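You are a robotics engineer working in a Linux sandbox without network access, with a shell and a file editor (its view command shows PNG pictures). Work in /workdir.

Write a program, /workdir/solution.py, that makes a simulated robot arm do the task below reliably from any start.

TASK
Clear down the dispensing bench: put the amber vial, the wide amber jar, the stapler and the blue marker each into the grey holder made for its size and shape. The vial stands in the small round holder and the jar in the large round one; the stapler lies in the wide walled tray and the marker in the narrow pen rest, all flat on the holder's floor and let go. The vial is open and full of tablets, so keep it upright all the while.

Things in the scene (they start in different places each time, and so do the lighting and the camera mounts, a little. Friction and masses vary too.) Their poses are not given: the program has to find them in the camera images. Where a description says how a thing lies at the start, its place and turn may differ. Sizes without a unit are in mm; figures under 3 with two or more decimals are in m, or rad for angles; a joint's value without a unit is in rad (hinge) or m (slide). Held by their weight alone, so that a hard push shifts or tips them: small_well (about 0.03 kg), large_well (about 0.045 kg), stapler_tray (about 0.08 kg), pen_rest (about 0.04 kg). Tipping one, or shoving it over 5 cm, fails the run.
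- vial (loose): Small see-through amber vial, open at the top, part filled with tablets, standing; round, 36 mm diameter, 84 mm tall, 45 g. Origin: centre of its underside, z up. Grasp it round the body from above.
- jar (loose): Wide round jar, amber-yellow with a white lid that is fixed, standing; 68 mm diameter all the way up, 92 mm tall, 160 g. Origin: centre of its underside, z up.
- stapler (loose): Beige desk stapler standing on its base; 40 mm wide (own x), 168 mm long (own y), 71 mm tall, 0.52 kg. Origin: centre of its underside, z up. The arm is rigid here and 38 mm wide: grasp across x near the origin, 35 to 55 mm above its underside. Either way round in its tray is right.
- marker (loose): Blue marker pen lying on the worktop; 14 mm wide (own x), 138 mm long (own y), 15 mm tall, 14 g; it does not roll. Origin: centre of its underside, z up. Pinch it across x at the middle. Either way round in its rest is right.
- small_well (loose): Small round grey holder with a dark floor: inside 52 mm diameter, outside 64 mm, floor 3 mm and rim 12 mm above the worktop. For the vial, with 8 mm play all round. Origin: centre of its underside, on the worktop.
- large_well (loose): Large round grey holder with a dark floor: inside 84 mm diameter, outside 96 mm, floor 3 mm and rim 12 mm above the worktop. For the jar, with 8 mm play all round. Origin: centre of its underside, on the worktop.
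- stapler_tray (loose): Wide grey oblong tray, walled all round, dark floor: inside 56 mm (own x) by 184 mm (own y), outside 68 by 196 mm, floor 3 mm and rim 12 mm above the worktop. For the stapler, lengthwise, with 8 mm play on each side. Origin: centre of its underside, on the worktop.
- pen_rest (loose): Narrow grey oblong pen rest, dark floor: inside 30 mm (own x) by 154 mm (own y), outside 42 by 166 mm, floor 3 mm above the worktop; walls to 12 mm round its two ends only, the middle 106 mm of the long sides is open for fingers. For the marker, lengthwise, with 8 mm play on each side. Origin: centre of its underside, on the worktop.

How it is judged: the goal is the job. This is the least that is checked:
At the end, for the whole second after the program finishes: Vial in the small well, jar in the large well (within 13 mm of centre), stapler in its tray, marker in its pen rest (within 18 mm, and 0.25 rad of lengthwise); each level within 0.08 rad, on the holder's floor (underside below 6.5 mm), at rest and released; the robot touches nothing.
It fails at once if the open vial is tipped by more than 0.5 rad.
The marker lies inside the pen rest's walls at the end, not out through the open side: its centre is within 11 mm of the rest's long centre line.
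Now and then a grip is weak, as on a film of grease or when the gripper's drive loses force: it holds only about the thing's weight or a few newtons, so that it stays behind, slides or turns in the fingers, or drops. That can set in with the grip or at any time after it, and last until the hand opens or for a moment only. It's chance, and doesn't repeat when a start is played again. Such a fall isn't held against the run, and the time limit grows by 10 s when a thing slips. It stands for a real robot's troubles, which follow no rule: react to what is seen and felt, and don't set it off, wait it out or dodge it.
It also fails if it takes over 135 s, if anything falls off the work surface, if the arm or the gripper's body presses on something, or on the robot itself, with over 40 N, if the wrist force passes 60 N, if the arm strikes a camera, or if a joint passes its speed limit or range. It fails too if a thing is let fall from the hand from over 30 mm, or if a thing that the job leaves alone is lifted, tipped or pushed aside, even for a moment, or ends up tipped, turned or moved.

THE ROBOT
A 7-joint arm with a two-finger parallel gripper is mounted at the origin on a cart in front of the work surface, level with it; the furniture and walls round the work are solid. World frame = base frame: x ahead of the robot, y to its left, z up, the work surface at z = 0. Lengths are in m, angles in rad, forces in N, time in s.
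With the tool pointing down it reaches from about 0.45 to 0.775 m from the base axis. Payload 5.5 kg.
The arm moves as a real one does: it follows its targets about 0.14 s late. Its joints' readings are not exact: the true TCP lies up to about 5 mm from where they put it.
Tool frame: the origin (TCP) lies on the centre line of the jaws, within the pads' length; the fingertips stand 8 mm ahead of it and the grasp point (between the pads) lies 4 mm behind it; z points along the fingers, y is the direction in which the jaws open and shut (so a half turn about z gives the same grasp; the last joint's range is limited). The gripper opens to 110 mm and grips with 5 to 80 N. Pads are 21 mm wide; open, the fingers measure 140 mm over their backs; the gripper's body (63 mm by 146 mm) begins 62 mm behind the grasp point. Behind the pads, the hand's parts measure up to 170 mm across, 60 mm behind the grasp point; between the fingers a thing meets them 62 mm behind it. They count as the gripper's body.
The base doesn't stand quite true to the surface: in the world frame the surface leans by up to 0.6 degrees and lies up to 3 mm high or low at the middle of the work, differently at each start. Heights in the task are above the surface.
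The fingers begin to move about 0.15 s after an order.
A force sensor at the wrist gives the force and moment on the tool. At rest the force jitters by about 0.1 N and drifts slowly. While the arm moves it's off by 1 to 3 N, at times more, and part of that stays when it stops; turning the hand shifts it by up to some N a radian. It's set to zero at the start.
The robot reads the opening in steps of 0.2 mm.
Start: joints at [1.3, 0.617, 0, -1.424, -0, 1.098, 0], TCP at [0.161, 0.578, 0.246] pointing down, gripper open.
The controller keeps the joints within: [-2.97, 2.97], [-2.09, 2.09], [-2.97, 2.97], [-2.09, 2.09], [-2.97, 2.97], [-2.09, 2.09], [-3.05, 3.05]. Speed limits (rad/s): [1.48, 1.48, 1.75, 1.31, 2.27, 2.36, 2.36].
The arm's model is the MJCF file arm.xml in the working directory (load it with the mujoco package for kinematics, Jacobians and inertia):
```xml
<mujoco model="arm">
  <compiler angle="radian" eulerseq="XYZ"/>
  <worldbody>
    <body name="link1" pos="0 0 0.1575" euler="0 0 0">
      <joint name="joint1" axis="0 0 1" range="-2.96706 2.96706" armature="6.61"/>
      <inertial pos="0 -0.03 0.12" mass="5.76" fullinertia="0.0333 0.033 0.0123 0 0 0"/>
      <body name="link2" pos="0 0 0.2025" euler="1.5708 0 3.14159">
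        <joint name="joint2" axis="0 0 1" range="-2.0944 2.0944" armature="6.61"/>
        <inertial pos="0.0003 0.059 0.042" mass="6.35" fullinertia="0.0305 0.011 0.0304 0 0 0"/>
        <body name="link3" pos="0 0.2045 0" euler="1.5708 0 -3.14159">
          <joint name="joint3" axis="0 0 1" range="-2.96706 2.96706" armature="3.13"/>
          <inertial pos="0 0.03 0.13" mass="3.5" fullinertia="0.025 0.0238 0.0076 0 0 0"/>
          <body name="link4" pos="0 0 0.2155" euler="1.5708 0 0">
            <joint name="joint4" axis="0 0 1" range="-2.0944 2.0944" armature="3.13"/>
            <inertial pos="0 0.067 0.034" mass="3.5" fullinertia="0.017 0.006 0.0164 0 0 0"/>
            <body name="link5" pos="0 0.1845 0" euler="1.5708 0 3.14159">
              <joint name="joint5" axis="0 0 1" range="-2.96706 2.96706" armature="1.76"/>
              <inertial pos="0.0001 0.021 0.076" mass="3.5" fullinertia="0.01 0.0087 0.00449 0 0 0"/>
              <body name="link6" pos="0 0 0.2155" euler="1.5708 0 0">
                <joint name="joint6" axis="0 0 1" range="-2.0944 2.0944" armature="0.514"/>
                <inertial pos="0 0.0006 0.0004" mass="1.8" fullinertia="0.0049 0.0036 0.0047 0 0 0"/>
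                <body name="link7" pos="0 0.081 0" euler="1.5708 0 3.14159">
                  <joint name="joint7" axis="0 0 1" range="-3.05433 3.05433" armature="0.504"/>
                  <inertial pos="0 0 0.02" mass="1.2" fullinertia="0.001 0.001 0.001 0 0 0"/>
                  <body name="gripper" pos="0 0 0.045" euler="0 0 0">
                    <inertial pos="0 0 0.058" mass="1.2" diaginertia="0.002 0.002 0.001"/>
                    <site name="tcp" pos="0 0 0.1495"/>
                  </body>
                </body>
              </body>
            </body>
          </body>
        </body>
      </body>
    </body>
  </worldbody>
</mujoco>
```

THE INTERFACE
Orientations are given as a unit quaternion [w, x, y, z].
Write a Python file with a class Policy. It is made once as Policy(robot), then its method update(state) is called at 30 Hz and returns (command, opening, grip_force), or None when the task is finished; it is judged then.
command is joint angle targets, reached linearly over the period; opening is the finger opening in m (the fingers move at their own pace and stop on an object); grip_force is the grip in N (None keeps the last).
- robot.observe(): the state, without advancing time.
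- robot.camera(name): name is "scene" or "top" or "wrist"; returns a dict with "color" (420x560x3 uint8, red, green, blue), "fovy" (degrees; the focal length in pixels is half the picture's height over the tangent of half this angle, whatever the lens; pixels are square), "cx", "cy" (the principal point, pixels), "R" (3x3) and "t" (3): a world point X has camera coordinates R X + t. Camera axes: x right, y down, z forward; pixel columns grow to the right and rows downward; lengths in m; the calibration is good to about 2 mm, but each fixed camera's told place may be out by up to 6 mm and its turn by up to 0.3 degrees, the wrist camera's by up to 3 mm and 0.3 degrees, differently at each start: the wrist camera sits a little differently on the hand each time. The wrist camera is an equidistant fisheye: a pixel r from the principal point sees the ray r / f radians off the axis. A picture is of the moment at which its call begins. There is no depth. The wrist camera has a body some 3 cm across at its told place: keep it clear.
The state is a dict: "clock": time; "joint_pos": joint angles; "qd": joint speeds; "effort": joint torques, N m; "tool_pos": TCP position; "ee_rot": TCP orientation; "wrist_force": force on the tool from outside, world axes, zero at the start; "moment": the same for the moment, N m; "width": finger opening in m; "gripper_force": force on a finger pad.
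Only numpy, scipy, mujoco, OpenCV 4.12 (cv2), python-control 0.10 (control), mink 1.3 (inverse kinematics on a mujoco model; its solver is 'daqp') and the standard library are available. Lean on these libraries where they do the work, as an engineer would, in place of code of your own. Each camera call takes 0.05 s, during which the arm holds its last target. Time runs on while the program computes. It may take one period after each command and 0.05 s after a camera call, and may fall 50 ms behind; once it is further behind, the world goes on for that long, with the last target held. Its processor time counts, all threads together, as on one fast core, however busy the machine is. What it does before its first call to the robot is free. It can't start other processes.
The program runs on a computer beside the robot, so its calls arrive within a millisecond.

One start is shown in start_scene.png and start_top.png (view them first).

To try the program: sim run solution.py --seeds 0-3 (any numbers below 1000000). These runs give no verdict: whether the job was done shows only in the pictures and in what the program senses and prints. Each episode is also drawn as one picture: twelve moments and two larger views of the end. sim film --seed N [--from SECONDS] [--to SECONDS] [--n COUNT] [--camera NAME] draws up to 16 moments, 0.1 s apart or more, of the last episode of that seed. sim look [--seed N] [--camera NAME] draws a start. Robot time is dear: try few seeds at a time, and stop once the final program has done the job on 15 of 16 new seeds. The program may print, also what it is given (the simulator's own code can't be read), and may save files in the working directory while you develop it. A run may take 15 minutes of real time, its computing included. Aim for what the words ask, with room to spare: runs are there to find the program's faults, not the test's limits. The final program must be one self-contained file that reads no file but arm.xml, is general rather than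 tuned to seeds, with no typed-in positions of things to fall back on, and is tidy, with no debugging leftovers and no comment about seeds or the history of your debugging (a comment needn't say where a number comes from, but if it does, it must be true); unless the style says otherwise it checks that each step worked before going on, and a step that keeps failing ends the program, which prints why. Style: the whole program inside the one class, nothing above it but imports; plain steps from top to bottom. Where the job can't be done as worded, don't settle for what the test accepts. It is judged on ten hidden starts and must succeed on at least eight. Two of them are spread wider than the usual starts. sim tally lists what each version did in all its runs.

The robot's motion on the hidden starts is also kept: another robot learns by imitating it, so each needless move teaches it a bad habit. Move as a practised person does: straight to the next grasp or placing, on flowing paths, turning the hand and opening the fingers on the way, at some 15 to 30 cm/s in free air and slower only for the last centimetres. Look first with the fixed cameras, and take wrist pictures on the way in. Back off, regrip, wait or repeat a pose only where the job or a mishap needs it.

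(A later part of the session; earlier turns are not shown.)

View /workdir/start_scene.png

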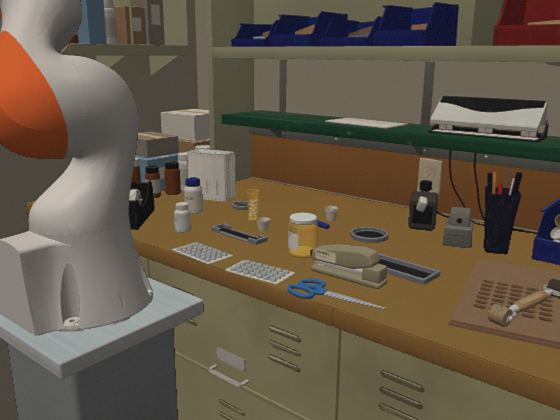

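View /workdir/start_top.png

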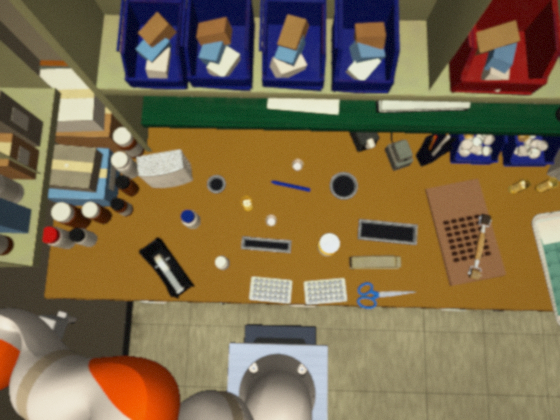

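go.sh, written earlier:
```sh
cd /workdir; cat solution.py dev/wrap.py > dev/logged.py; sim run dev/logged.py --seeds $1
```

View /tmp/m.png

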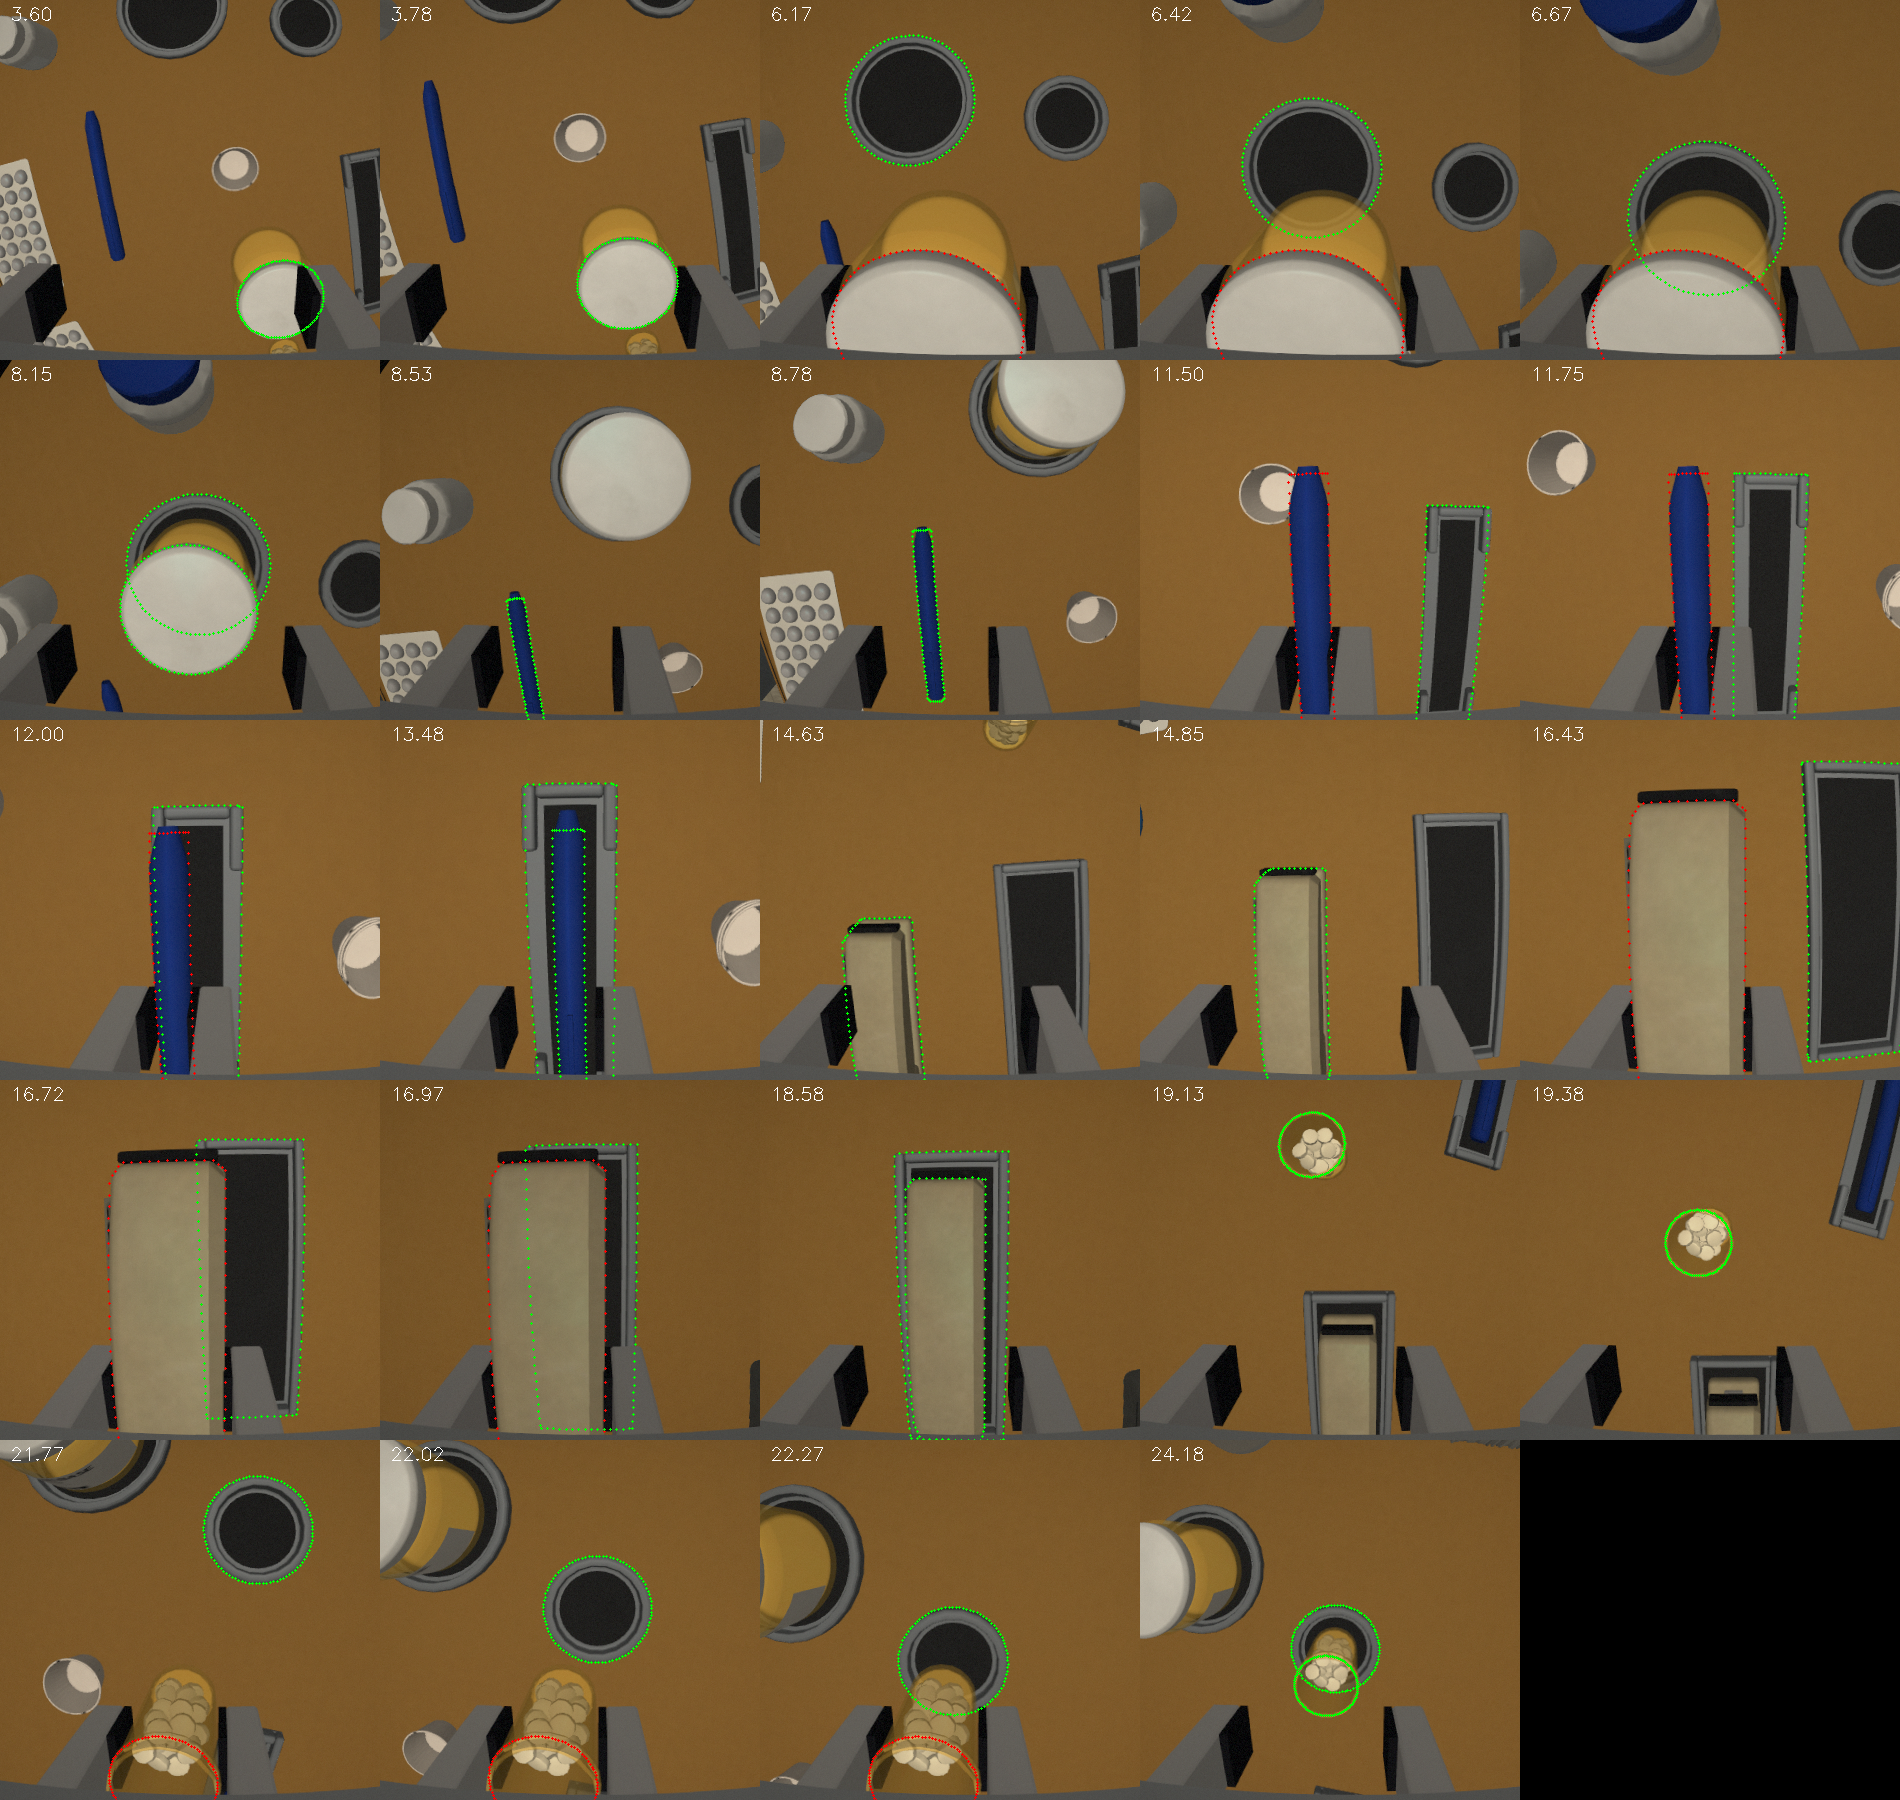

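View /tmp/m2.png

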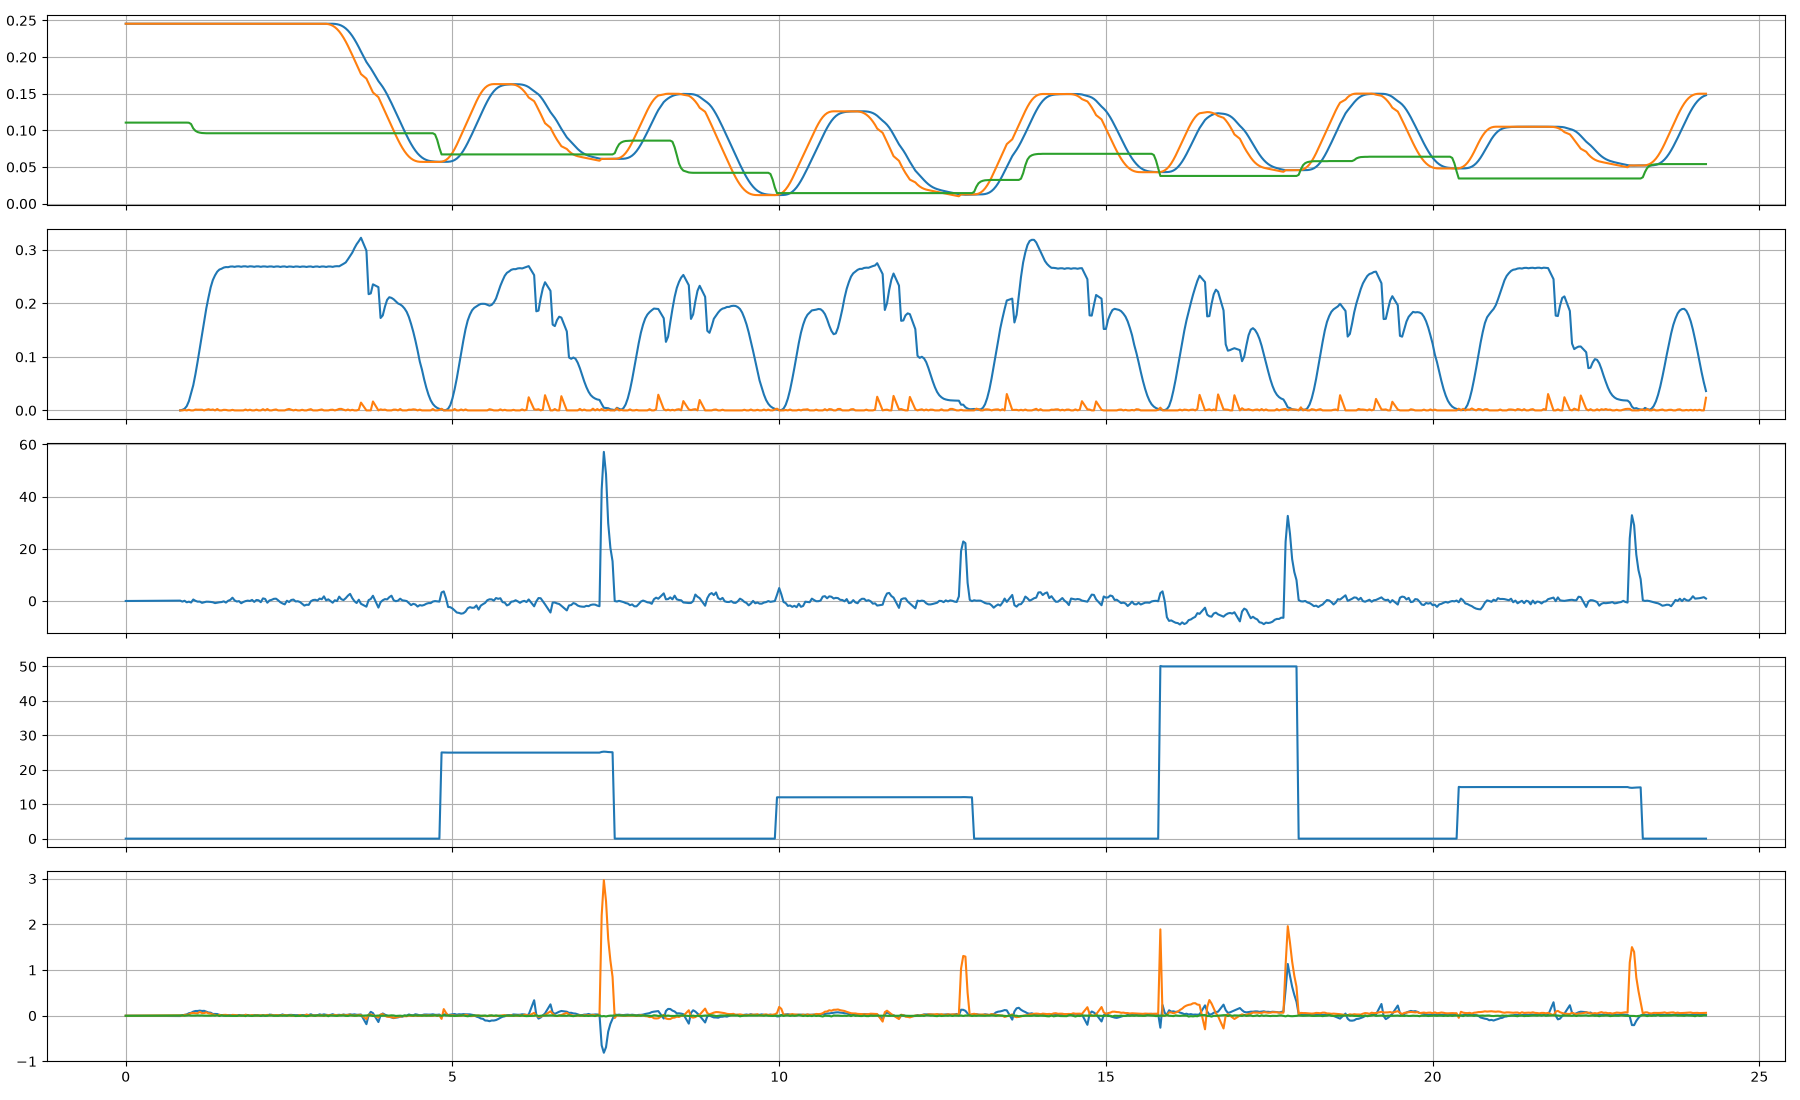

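```bash
cd /workdir; cat > dev/ed.py <<'E'
s=open('/workdir/solution.py').read()
def rep(a,b):
    global s
    assert s.count(a)==1,(s.count(a),a)
    s=s.replace(a,b)
def between(a,b,c):
    global s
    i=s.index(a);j=s.index(b,i);s=s[:i]+c+s[j:]
def save(): open('/workdir/solution.py','w').write(s)
E
PYTHONPATH=dev python - <<'E'
from ed import *
rep('(0.050, 15), "jar": (0.055, 25), "stapler": (0.043, 50), "marker": (0.0115, 12)','(0.050, 9), "jar": (0.055, 12), "stapler": (0.043, 19), "marker": (0.0115, 9)')
rep('0.27, 0.20, 0.018','0.26, 0.19, 0.013')
rep('0.009 if overshoot','0.006 if overshoot')
rep('self.slab("jar", (0.090,), 0.0025)','self.slab("jar", (0.081, 0.090), 0.0025)')
rep('''[(x, y, z) for x in (-68.5, 68.5)
                                     for y, z in ((5, 3), (7, 7), (5, 11))]''','''[(end * x, y, z) for end in (-1, 1)
                                     for x, y, z in ((69, 4, 7), (60, 5, 2), (60, 7, 7), (60, 5, 12))]''')
between('        # Try many poses drawn','        prior = np','''        def best_of(at, steps, penalty):
            pixels, outward, slope = edges(at)
            trial = pixels[::2] + (steps @ slope[::2].reshape(-1, 5).T).reshape(len(steps), -1, 2)
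            return at + steps[np.argmax(np.minimum(strength(trial, outward[::2]), 0.7).mean(1) - penalty)]

        # Try many poses drawn from the prior, slide the best lengthwise onto its ends, then settle it.
        found = best_of(pose, self.draws @ np.linalg.cholesky(spread).T, 0.002 * (self.draws ** 2).sum(1))
        axis, sigmas = np.r_[self.rotation(found)[:, 0], 0, 0], np.linspace(-4, 4, 81)
        found = best_of(found, np.outer(sigmas * np.sqrt(axis @ spread @ axis), axis), 0.0005 * sigmas ** 2)
''')
between('    def look_in_hand','    # -------------------------------------------------------------','''    def seen_grip(self, cam):
        """The held thing's pose in the hand, allowing for its sliding and swinging about the pads."""
        name, turn = self.held, self.rotation(self.hand)
        ahead, aside, _ = turn.T
        modes = np.array([np.r_[ahead * self.grip[2], 0, 1] * 0.12, (0, 0, 0.007, 0, 0), (0, 0, 0, 0.005, 0),
                          np.r_[ahead, 0, 0] * 0.0015, np.r_[aside, 0, 0] * 0.0005])
        pose, _, _, support = self.fit(name, cam, [self.shape[name]], self.held_pose(),
                                       modes.T @ modes, self.hidden(name, cam))
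        return np.r_[turn.T @ (pose - self.hand)[:3], 0, pose[4] - self.hand[4]] if support > 0.6 else None

''')
rep("self.look_in_hand(cam)","self.seen_grip(cam)")
rep("        self.face(name, holder)\n        looks, seen = [0.10, 0.04, 0.008], 0","        self.seen_grip(self.wrist_picture())\n        self.face(name, holder)\n        looks, seen = [0.07, 0.012], 0")
save()
E
sh dev/go.sh 1-6
```

```text
seed 1: stopped at 16.94 s: the force at the wrist passed 60 N (16.94 s, 0.54 s of it while the program computed)
  peaks (forces smoothed over 0.04 s; joint_speed as a share of its limit): {'wrist_N': 60.03, 'joint_speed': 0.43}
seed 2: ran (28.46 s, 0.57 s of it while the program computed)
  peaks (forces smoothed over 0.04 s; joint_speed as a share of its limit): {'wrist_N': 25.03, 'joint_speed': 0.67}
  printed:
    All four things are in their holders.
    LOG 0.02316
    8.78 TOUCH stapler push 12.0 dz 3.6
    9.61 HOME stapler True [-2.   0.9  5.2] -0.003
    13.94 TOUCH jar push 11.8 dz -0.6
    14.84 HOME jar True [ 0.4 -0.4 -0.2] 0.000
    19.64 TOUCH marker push 16.5 dz 0.9
    20.38 HOME marker True [-0.4  0.3  5.8] -0.004
    25.88 TOUCH vial push 13.0 dz -4.8
    27.11 HOME vial True [ 0.8 -0.5  0. ] -0.000
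seed 3: ran (25.93 s, 0.63 s of it while the program computed)
  peaks (forces smoothed over 0.04 s; joint_speed as a share of its limit): {'wrist_N': 26.7, 'joint_speed': 0.69}
  printed:
    All four things are in their holders.
    LOG 0.01257
    7.90 TOUCH jar push 4.2 dz -1.9
    8.83 HOME jar True [-1.5 -1.4  1. ] 0.000
    13.17 TOUCH marker push 19.2 dz -2.9
    13.93 HOME marker True [-1.5 -0.5  2.9] -0.000
    18.45 TOUCH vial push 17.2 dz -7.4
    19.42 HOME vial True [ 0.7 -0.8 -0.8] 0.000
    23.32 TOUCH stapler push 24.0 dz -0.2
    24.58 HOME stapler True [-3.3  0.7  6.8] 0.003
seed 4: ran (22.72 s, 0.59 s of it while the program computed)
  peaks (forces smoothed over 0.04 s; joint_speed as a share of its limit): {'wrist_N': 56.64, 'joint_speed': 0.68}
  printed:
    The marker was not gripped: the fingers stopped at 43 mm.
    The marker was not gripped: the fingers stopped at 47 mm.
    The marker was not gripped: the fingers stopped at 48 mm.
    The marker was not gripped: the fingers stopped at 48 mm.
    Stopped: the marker is not in its holder after 4 tries.
    LOG 0.01748
    6.42 TOUCH jar push 24.1 dz -0.4
    7.36 HOME jar True [-1.4 -0.7  2.3] 0.000
seed 5: ran (26.42 s, 0.63 s of it while the program computed)
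  peaks (forces smoothed over 0.04 s; joint_speed as a share of its limit): {'wrist_N': 20.95, 'joint_speed': 0.62}
  printed:
    All four things are in their holders.
    LOG 0.01454
    7.60 TOUCH jar push 23.0 dz -4.0
    8.53 HOME jar True [-1.4 -0.3 -0.5] -0.000
    12.57 TOUCH stapler push 21.6 dz 1.1
    13.47 HOME stapler True [-4.1  0.4  5. ] -0.008
    18.37 TOUCH vial push 14.6 dz 0.4
    19.27 HOME vial True [ 0.6 -0.3  1. ] 0.000
    23.63 TOUCH marker push 16.5 dz -0.9
    25.07 HOME marker True [-2.5  0.   7.8] 0.004
seed 6: ran (27.17 s, 0.64 s of it while the program computed)
  peaks (forces smoothed over 0.04 s; joint_speed as a share of its limit): {'wrist_N': 31.72, 'joint_speed': 0.69}
  printed:
    All four things are in their holders.
    LOG -0.01540
    7.62 TOUCH vial push 3.7 dz -1.4
    8.53 HOME vial True [-0.  -0.1  0.5] 0.000
    13.46 TOUCH stapler push 42.0 dz 5.5
    14.29 HOME stapler True [-5.9  0.1  9.7] 0.005
    19.02 TOUCH marker push 16.6 dz -1.3
    19.76 HOME marker True [-2.1 -0.1  4.8] 0.004
    24.66 TOUCH jar push 11.4 dz -2.4
    25.82 HOME jar True [-0.3  0.3  0.2] 0.000
seed 1 drawn, picture: /workdir/pics/film_12_1.png
seed 2 drawn, picture: /workdir/pics/film_12_2.png
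seed 3 drawn, picture: /workdir/pics/film_12_3.png
seed 4 drawn, picture: /workdir/pics/film_12_4.png
seed 5 drawn, picture: /workdir/pics/film_12_5.png
seed 6 drawn, picture: /workdir/pics/film_12_6.png
6 run
```

```bash
cd /workdir; python dev/show.py 0.01257; python dev/show.py 0.01748 7 12; python dev/show.py -0.01540
```

View /workdir/pics/film_12_1.png

View /workdir/pics/film_12_4.png

View /tmp/m.png

```text
0.00 0 fit pads [159.7 578.3 246.4] d [-0.8  0.2  0.9  0.  -0. ] sd [0.1 0.1 0.2] view 1.00 sup 1.00 h 246
3.02 1 fit jar [624.9 233.6  -3.1] d [-3.1  1.6 -3.1 -0.   0. ] sd [0.5 1.  2.8] view 0.67 sup 0.95 h 234
3.23 2 fit jar [624.8 234.   -7.5] d [-0.1  0.4 -4.4 -0.   0. ] sd [0.3 0.5 1.3] view 0.99 sup 1.00 h 208
4.48 3 INHAND jar [624.6 234.    0.2] d [-0.2 -0.   7.7  0.  -9.9] sd [0.6 4.  3.9] view 0.27 sup 1.00 h 48
6.17 4 INHAND jar [589.1 192.4 199.1] d [-0.2  0.   7.6  0.  -9.8] sd [0.6 4.  3.8] view 0.27 sup 1.00 h 247
6.17 5 fit large_well [542.5 145.3  -6.1] d [-2.7  3.5  0.  -0.  -0. ] sd [0.9 0.8 1.9] view 0.27 sup 1.00 h 247
6.52 6 INHAND jar [550.3 151.5 156.7] d [ -0.2  -0.3   7.6   0.  -17. ] sd [0.6 4.  3.8] view 0.27 sup 1.00 h 204
6.52 7 fit large_well [544.  145.3  -5.5] d [ 1.4  0.   0.6 -0.   0. ] sd [0.4 0.4 1.8] view 0.51 sup 1.00 h 204
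7.90 TOUCH jar push 4.2 dz -1.9
8.83 8 fit large_well [544.6 145.1  -5. ] d [ 0.6 -0.2  0.5  0.  -0. ] sd [0.3 0.3 1.4] view 0.53 sup 1.00 h 128
8.83 9 fit jar [543.  146.5  -4. ] d [-1.   1.2  0.8  0.   0. ] sd [0.2 0.3 0.6] view 1.00 sup 1.00 h 128
8.83 HOME jar True [-1.5 -1.4  1. ] 0.000
9.45 10 fit marker [463.6 -62.4  -5.4] d [ -1.4   2.   -0.9 -10.2  -0. ] sd [0.6 1.2 2.2] view 0.60 sup 0.98 h 134
9.70 11 fit marker [464.4 -62.3  -6.6] d [ 0.8  0.1 -1.1 -1.7 -0. ] sd [0.4 0.9 2.2] view 0.76 sup 1.00 h 101
10.62 12 INHAND marker [463.7 -63.2  -8.5] d [-0.7 -0.8 -2.   2.3 -6.6] sd [0.3 0.6 2.4] view 0.47 sup 0.89 h 5
11.83 13 INHAND marker [614.  -47.6  75.2] d [ -0.7  -1.   -2.1   2.2 -11.5] sd [0.3 0.6 2.4] view 0.47 sup 0.89 h 89
11.83 14 fit pen_rest [676.5 -41.   -4.9] d [-0.2 -1.1  0.7 -9.7 -0. ] sd [0.2 0.3 0.6] view 1.00 sup 0.86 h 89
12.15 15 INHAND marker [665.9 -42.6  57.3] d [-0.3 -0.9 -1.   1.3 -4.7] sd [0.3 0.6 2.4] view 0.47 sup 0.89 h 70
12.15 16 fit pen_rest [676.6 -40.1  -4.8] d [ 0.1  0.9  0.1 -0.3  0. ] sd [0.2 0.3 0.9] view 0.50 sup 0.96 h 70
13.17 TOUCH marker push 19.2 dz -2.9
13.93 17 fit pen_rest [676.9 -40.1  -4.8] d [0.3 0.  0.  1.5 0. ] sd [0.2 0.3 1. ] view 0.64 sup 0.92 h 55
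13.93 18 fit marker [676.6 -38.6  -1.9] d [-0.1  1.6  3.   1.4 -0. ] sd [0.3 0.5 2.6] view 0.82 sup 1.00 h 55
13.93 HOME marker True [-1.5 -0.5  2.9] -0.000
14.48 19 fit vial [ 624.8 -203.5   -4.5] d [0. 0. 0. 0. 0.] sd [3.6 3.6 1.9] view 0.00 sup 0.00 h 141
14.73 20 fit vial [ 626.5 -203.3   -6. ] d [ 1.7  0.3 -1.5  0.   0. ] sd [0.4 0.9 1.4] view 1.00 sup 0.75 h 147
14.95 21 fit vial [ 627.  -203.8   -7. ] d [ 0.5 -0.5 -1.   0.   0. ] sd [0.3 0.6 1.2] view 1.00 sup 0.78 h 133
15.87 22 INHAND vial [ 626.7 -205.4   -8.6] d [ -0.3  -1.6  -1.5  -0.  -35.2] sd [0.7 3.7 3.7] view 0.25 sup 0.96 h 43
16.75 23 INHAND vial [ 580.  -160.6   47.4] d [ -0.2  -1.4  -2.3  -0.  -29.3] sd [0.6 3.7 3.8] view 0.25 sup 0.92 h 100
16.75 24 fit small_well [ 528.8 -110.    -6. ] d [-0.6  1.6 -0.2 -0.   0. ] sd [0.3 0.2 0.8] view 1.00 sup 1.00 h 100
17.10 25 INHAND vial [ 536.7 -119.    41.5] d [ -0.2  -1.3  -2.5  -0.  -27.2] sd [0.6 3.7 3.8] view 0.25 sup 0.92 h 94
17.10 26 fit small_well [ 528.4 -111.4   -6.1] d [-0.4 -1.4 -0.   0.   0. ] sd [0.2 0.3 0.9] view 0.68 sup 1.00 h 94
18.45 TOUCH vial push 17.2 dz -7.4
19.42 27 fit small_well [ 528.4 -111.5   -6.1] d [ 0.1 -0.1 -0.  -0.  -0. ] sd [0.2 0.3 0.9] view 0.67 sup 1.00 h 123
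19.42 28 fit vial [ 527.5 -112.    -6.9] d [-1.1 -0.6  3.9  0.   0. ] sd [0.4 0.6 1.5] view 1.00 sup 0.71 h 123
19.42 HOME vial True [ 0.7 -0.8 -0.8] 0.000
20.17 29 fit stapler [ 587.1 -371.3   -5.8] d [ -6.6   3.9   0.  -10.2  -0. ] sd [0.5 0.6 1.5] view 0.58 sup 0.96 h 150
20.38 30 fit stapler [ 587.9 -374.6   -5.3] d [ 0.9 -3.2  0.6 -4.1  0. ] sd [0.2 0.9 1.3] view 0.72 sup 0.96 h 144
21.43 31 INHAND stapler [ 588.4 -373.2   -3.6] d [  0.4   1.4   1.7  -0.9 -23.1] sd [0.3 1.2 1.7] view 0.45 sup 0.91 h 38
22.18 32 INHAND stapler [ 553.6 -352.5   50.4] d [  0.3   1.2   2.1  -0.9 -28.6] sd [0.3 1.2 1.6] view 0.45 sup 0.95 h 91
22.18 33 fit stapler_tray [ 496.3 -315.1   -5.2] d [  0.8   3.8   0.4 -12.8   0. ] sd [0.7 1.4 1.2] view 0.36 sup 0.97 h 91
22.53 34 INHAND stapler [ 505.6 -321.    45.7] d [  0.2   1.1   1.2  -0.5 -33.9] sd [0.3 1.2 1.7] view 0.45 sup 0.91 h 88
22.53 35 fit stapler_tray [ 495.8 -314.7   -5.3] d [-0.5  0.5 -0.1 -0.7  0. ] sd [0.3 0.4 1.2] view 0.41 sup 1.00 h 88
23.32 TOUCH stapler push 24.0 dz -0.2
24.58 36 fit stapler_tray [ 495.6 -314.8   -5.3] d [-0.2 -0.1 -0.  -2.9  0. ] sd [0.2 0.3 0.9] view 0.88 sup 1.00 h 148
24.58 37 fit stapler [ 496.  -311.5    1.4] d [ 0.3  3.1  4.   0.1 -0. ] sd [0.3 0.4 1.9] view 1.00 sup 0.83 h 148
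24.58 HOME stapler True [-3.3  0.7  6.8] 0.003
7.36 8 fit large_well [558.7 164.8  -1.7] d [ 0.6 -0.1  1.   0.  -0. ] sd [0.3 0.3 1.4] view 0.54 sup 1.00 h 129
7.36 9 fit jar [558.4 166.3   0.6] d [ 0.2  1.4  0.8 -0.   0. ] sd [0.2 0.2 0.6] view 1.00 sup 1.00 h 129
7.36 HOME jar True [-1.4 -0.7  2.3] 0.000
7.81 10 fit marker [450.7  22.6  -2. ] d [-1.5 -2.2  0.1 -3.6  0. ] sd [0.7 0.9 2. ] view 0.51 sup 1.00 h 150
8.06 11 fit marker [451.7  22.4  -2.3] d [ 1.1 -0.3 -0.4 -1.1 -0. ] sd [0.4 0.8 2. ] view 0.84 sup 1.00 h 138
10.64 12 fit marker [452.9  19.5  -2.4] d [ 1.1 -2.9 -0.1 -0.1 -0. ] sd [0.2 0.8 1.7] view 1.00 sup 0.96 h 168
10.72 13 fit marker [452.9  19.5  -2.5] d [-0.  -0.  -0.1  0.1 -0. ] sd [0.2 0.8 1.5] view 1.00 sup 0.96 h 169
0.00 0 fit pads [160.4 577.9 247.2] d [-0.1 -0.3  1.7  0.  -0. ] sd [0.1 0.1 0.2] view 1.00 sup 1.00 h 246
3.69 1 fit vial [540. -80.   0.] d [0. 0. 0. 0. 0.] sd [7.6 7.6 4.2] view 0.00 sup 0.00 h 203
3.94 2 fit vial [536.8 -80.3  -1.7] d [-3.2 -0.3 -1.7  0.   0. ] sd [0.7 1.7 3.7] view 0.55 sup 0.60 h 165
4.16 3 fit vial [537.2 -79.9  -2.1] d [ 0.4  0.4 -0.4 -0.  -0. ] sd [0.4 0.7 1.6] view 0.81 sup 0.71 h 132
5.01 4 INHAND vial [537.1 -80.8  -5.4] d [ -0.1  -0.9  -3.3  -0.  -20.3] sd [0.9 3.6 3.8] view 0.25 sup 0.96 h 48
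6.49 5 INHAND vial [528.8 123.6  96.6] d [ -0.1  -0.9  -3.3  -0.  -20.8] sd [0.9 3.6 3.8] view 0.25 sup 0.96 h 150
6.49 6 fit small_well [523.9 189.   -0.4] d [-1.7  1.   1.2 -0.  -0. ] sd [0.3 0.2 1.1] view 1.00 sup 1.00 h 150
6.81 7 INHAND vial [525.3 177.2  50.6] d [ -0.1  -0.9  -3.3  -0.  -20.3] sd [0.9 3.6 3.8] view 0.25 sup 0.96 h 104
6.81 8 fit small_well [523.2 188.1  -0.2] d [-0.7 -0.9  0.3 -0.   0. ] sd [0.2 0.2 0.9] view 0.71 sup 1.00 h 104
7.62 TOUCH vial push 3.7 dz -1.4
8.53 9 fit small_well [523.  188.   -0.1] d [-0.2 -0.2  0.1  0.  -0. ] sd [0.2 0.3 1. ] view 0.68 sup 1.00 h 123
8.53 10 fit vial [523.  188.    0.4] d [-0.4 -0.2 -0.7  0.   0. ] sd [0.4 0.5 1.3] view 1.00 sup 0.75 h 123
8.53 HOME vial True [-0.  -0.1  0.5] 0.000
9.38 11 fit stapler [672.4 -45.3  -1.1] d [ -4.1  -1.3   0.1 -24.6   0. ] sd [0.6 0.6 1.7] view 0.47 sup 0.96 h 150
9.62 12 fit stapler [673.6 -48.8  -0.5] d [ 1.2 -3.5  0.6 -7.1  0. ] sd [0.2 0.6 1.4] view 0.75 sup 1.00 h 144
10.68 13 INHAND stapler [673.8 -46.6   0.2] d [  0.    2.2   0.7  -1.4 -29.2] sd [0.3 1.2 1.5] view 0.49 sup 0.87 h 43
12.32 14 INHAND stapler [ 498.7 -208.7  124.1] d [  0.    2.2   0.4  -1.3 -28.1] sd [0.3 1.2 1.6] view 0.42 sup 0.88 h 167
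12.32 15 fit stapler_tray [ 450.7 -249.2   -1.4] d [-1.2  4.4  0.1 -8.8 -0. ] sd [1.  1.5 2.2] view 0.21 sup 1.00 h 167
12.64 16 INHAND stapler [ 459.8 -244.4   88.6] d [  0.    2.2   0.4  -1.3 -29.3] sd [0.3 1.2 1.5] view 0.49 sup 0.87 h 131
12.64 17 fit stapler_tray [ 451.2 -235.7   -0.2] d [ -0.7  17.9   1.2 -11.3   0. ] sd [0.3 0.6 2.2] view 0.44 sup 0.83 h 131
13.46 TOUCH stapler push 42.0 dz 5.5
14.29 18 fit stapler_tray [ 451.2 -236.4   -0.2] d [ 0.  -0.7  0.  -0.3  0. ] sd [0.2 0.5 2.2] view 0.52 sup 0.80 h 111
14.29 19 fit stapler [ 450.6 -230.5    9.5] d [-0.7  5.3  2.   5.  -0. ] sd [0.3 0.3 1.2] view 0.85 sup 0.87 h 111
14.29 HOME stapler True [-5.9  0.1  9.7] 0.005
14.74 20 fit marker [ 626.1 -319.1   -1.2] d [ -1.3  -4.3  -0.1 -33.3   0. ] sd [0.6 0.8 1.9] view 0.82 sup 1.00 h 147
14.99 21 fit marker [ 626.6 -319.7   -1.9] d [ 0.5 -0.6 -0.8 -0.9 -0. ] sd [0.4 0.8 1.9] view 0.58 sup 1.00 h 131
16.11 22 INHAND marker [ 626.1 -320.5   -4.5] d [ -0.5  -0.8  -2.5   2.  -12.1] sd [0.3 0.6 2.5] view 0.46 sup 0.89 h 10
17.82 23 INHAND marker [487.2 -79.4 109.3] d [-0.3 -0.6 -0.6  1.4 -3.9] sd [0.3 0.6 2.8] view 0.45 sup 0.88 h 121
17.82 24 fit pen_rest [457.5 -26.   -0.8] d [  2.1  -1.   -0.  -20.9  -0. ] sd [0.4 0.6 1.3] view 0.60 sup 0.81 h 121
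18.14 25 INHAND marker [462.2 -34.8  63.1] d [-0.1 -0.3 -1.4  0.9  5.1] sd [0.3 0.7 2.5] view 0.46 sup 0.89 h 76
18.14 26 fit pen_rest [457.1 -27.3   0.1] d [-0.4 -1.3  0.9  0.8  0. ] sd [0.3 0.3 1.2] view 0.57 sup 0.91 h 76
19.02 TOUCH marker push 16.6 dz -1.3
19.76 27 fit pen_rest [457.3 -27.5   0.4] d [ 0.2 -0.2  0.3 -1.3  0. ] sd [0.3 0.3 1. ] view 0.57 sup 0.87 h 55
19.76 28 fit marker [457.4 -25.5   5.3] d [ 0.2  1.9  3.9  2.4 -0. ] sd [0.4 0.6 2.5] view 0.83 sup 1.00 h 55
19.76 HOME marker True [-2.1 -0.1  4.8] 0.004
20.31 29 fit jar [ 545.2 -167.8   -0.3] d [ 1.7 -6.5  0.5 -0.   0. ] sd [0.3 0.5 1.2] view 0.52 sup 0.92 h 141
20.56 30 fit jar [ 545.6 -165.4   -2.4] d [ 0.4  2.4 -2.1 -0.  -0. ] sd [0.2 0.4 0.7] view 1.00 sup 1.00 h 147
21.61 31 INHAND jar [ 545.8 -163.1    1.7] d [ 0.2  2.3  4.   0.  36.9] sd [0.4 4.  3.7] view 0.27 sup 1.00 h 53
23.46 32 INHAND jar [655.  140.   91.1] d [ 0.2  2.2  4.1  0.  36.2] sd [0.4 4.  3.7] view 0.27 sup 1.00 h 142
23.46 33 fit large_well [679.6 199.3  -1. ] d [ 4.   2.1 -0.7 -0.   0. ] sd [0.2 0.2 0.8] view 0.90 sup 1.00 h 142
23.77 34 INHAND jar [674.7 190.8  56. ] d [ 0.2  2.3  4.1  0.  36.9] sd [0.4 4.  3.7] view 0.27 sup 1.00 h 107
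23.77 35 fit large_well [679.  199.3  -1. ] d [-0.6 -0.1 -0.   0.   0. ] sd [0.2 0.2 0.8] view 0.60 sup 1.00 h 107
24.66 TOUCH jar push 11.4 dz -2.4
25.82 36 fit large_well [678.6 199.3  -1. ] d [-0.4  0.   0.1  0.  -0. ] sd [0.3 0.3 1. ] view 0.55 sup 1.00 h 147
25.82 37 fit jar [678.9 199.6  -0.7] d [-0.1  0.3 -0.2 -0.   0. ] sd [0.2 0.3 0.7] view 1.00 sup 1.00 h 147
25.82 HOME jar True [-0.3  0.3  0.2] 0.000
```

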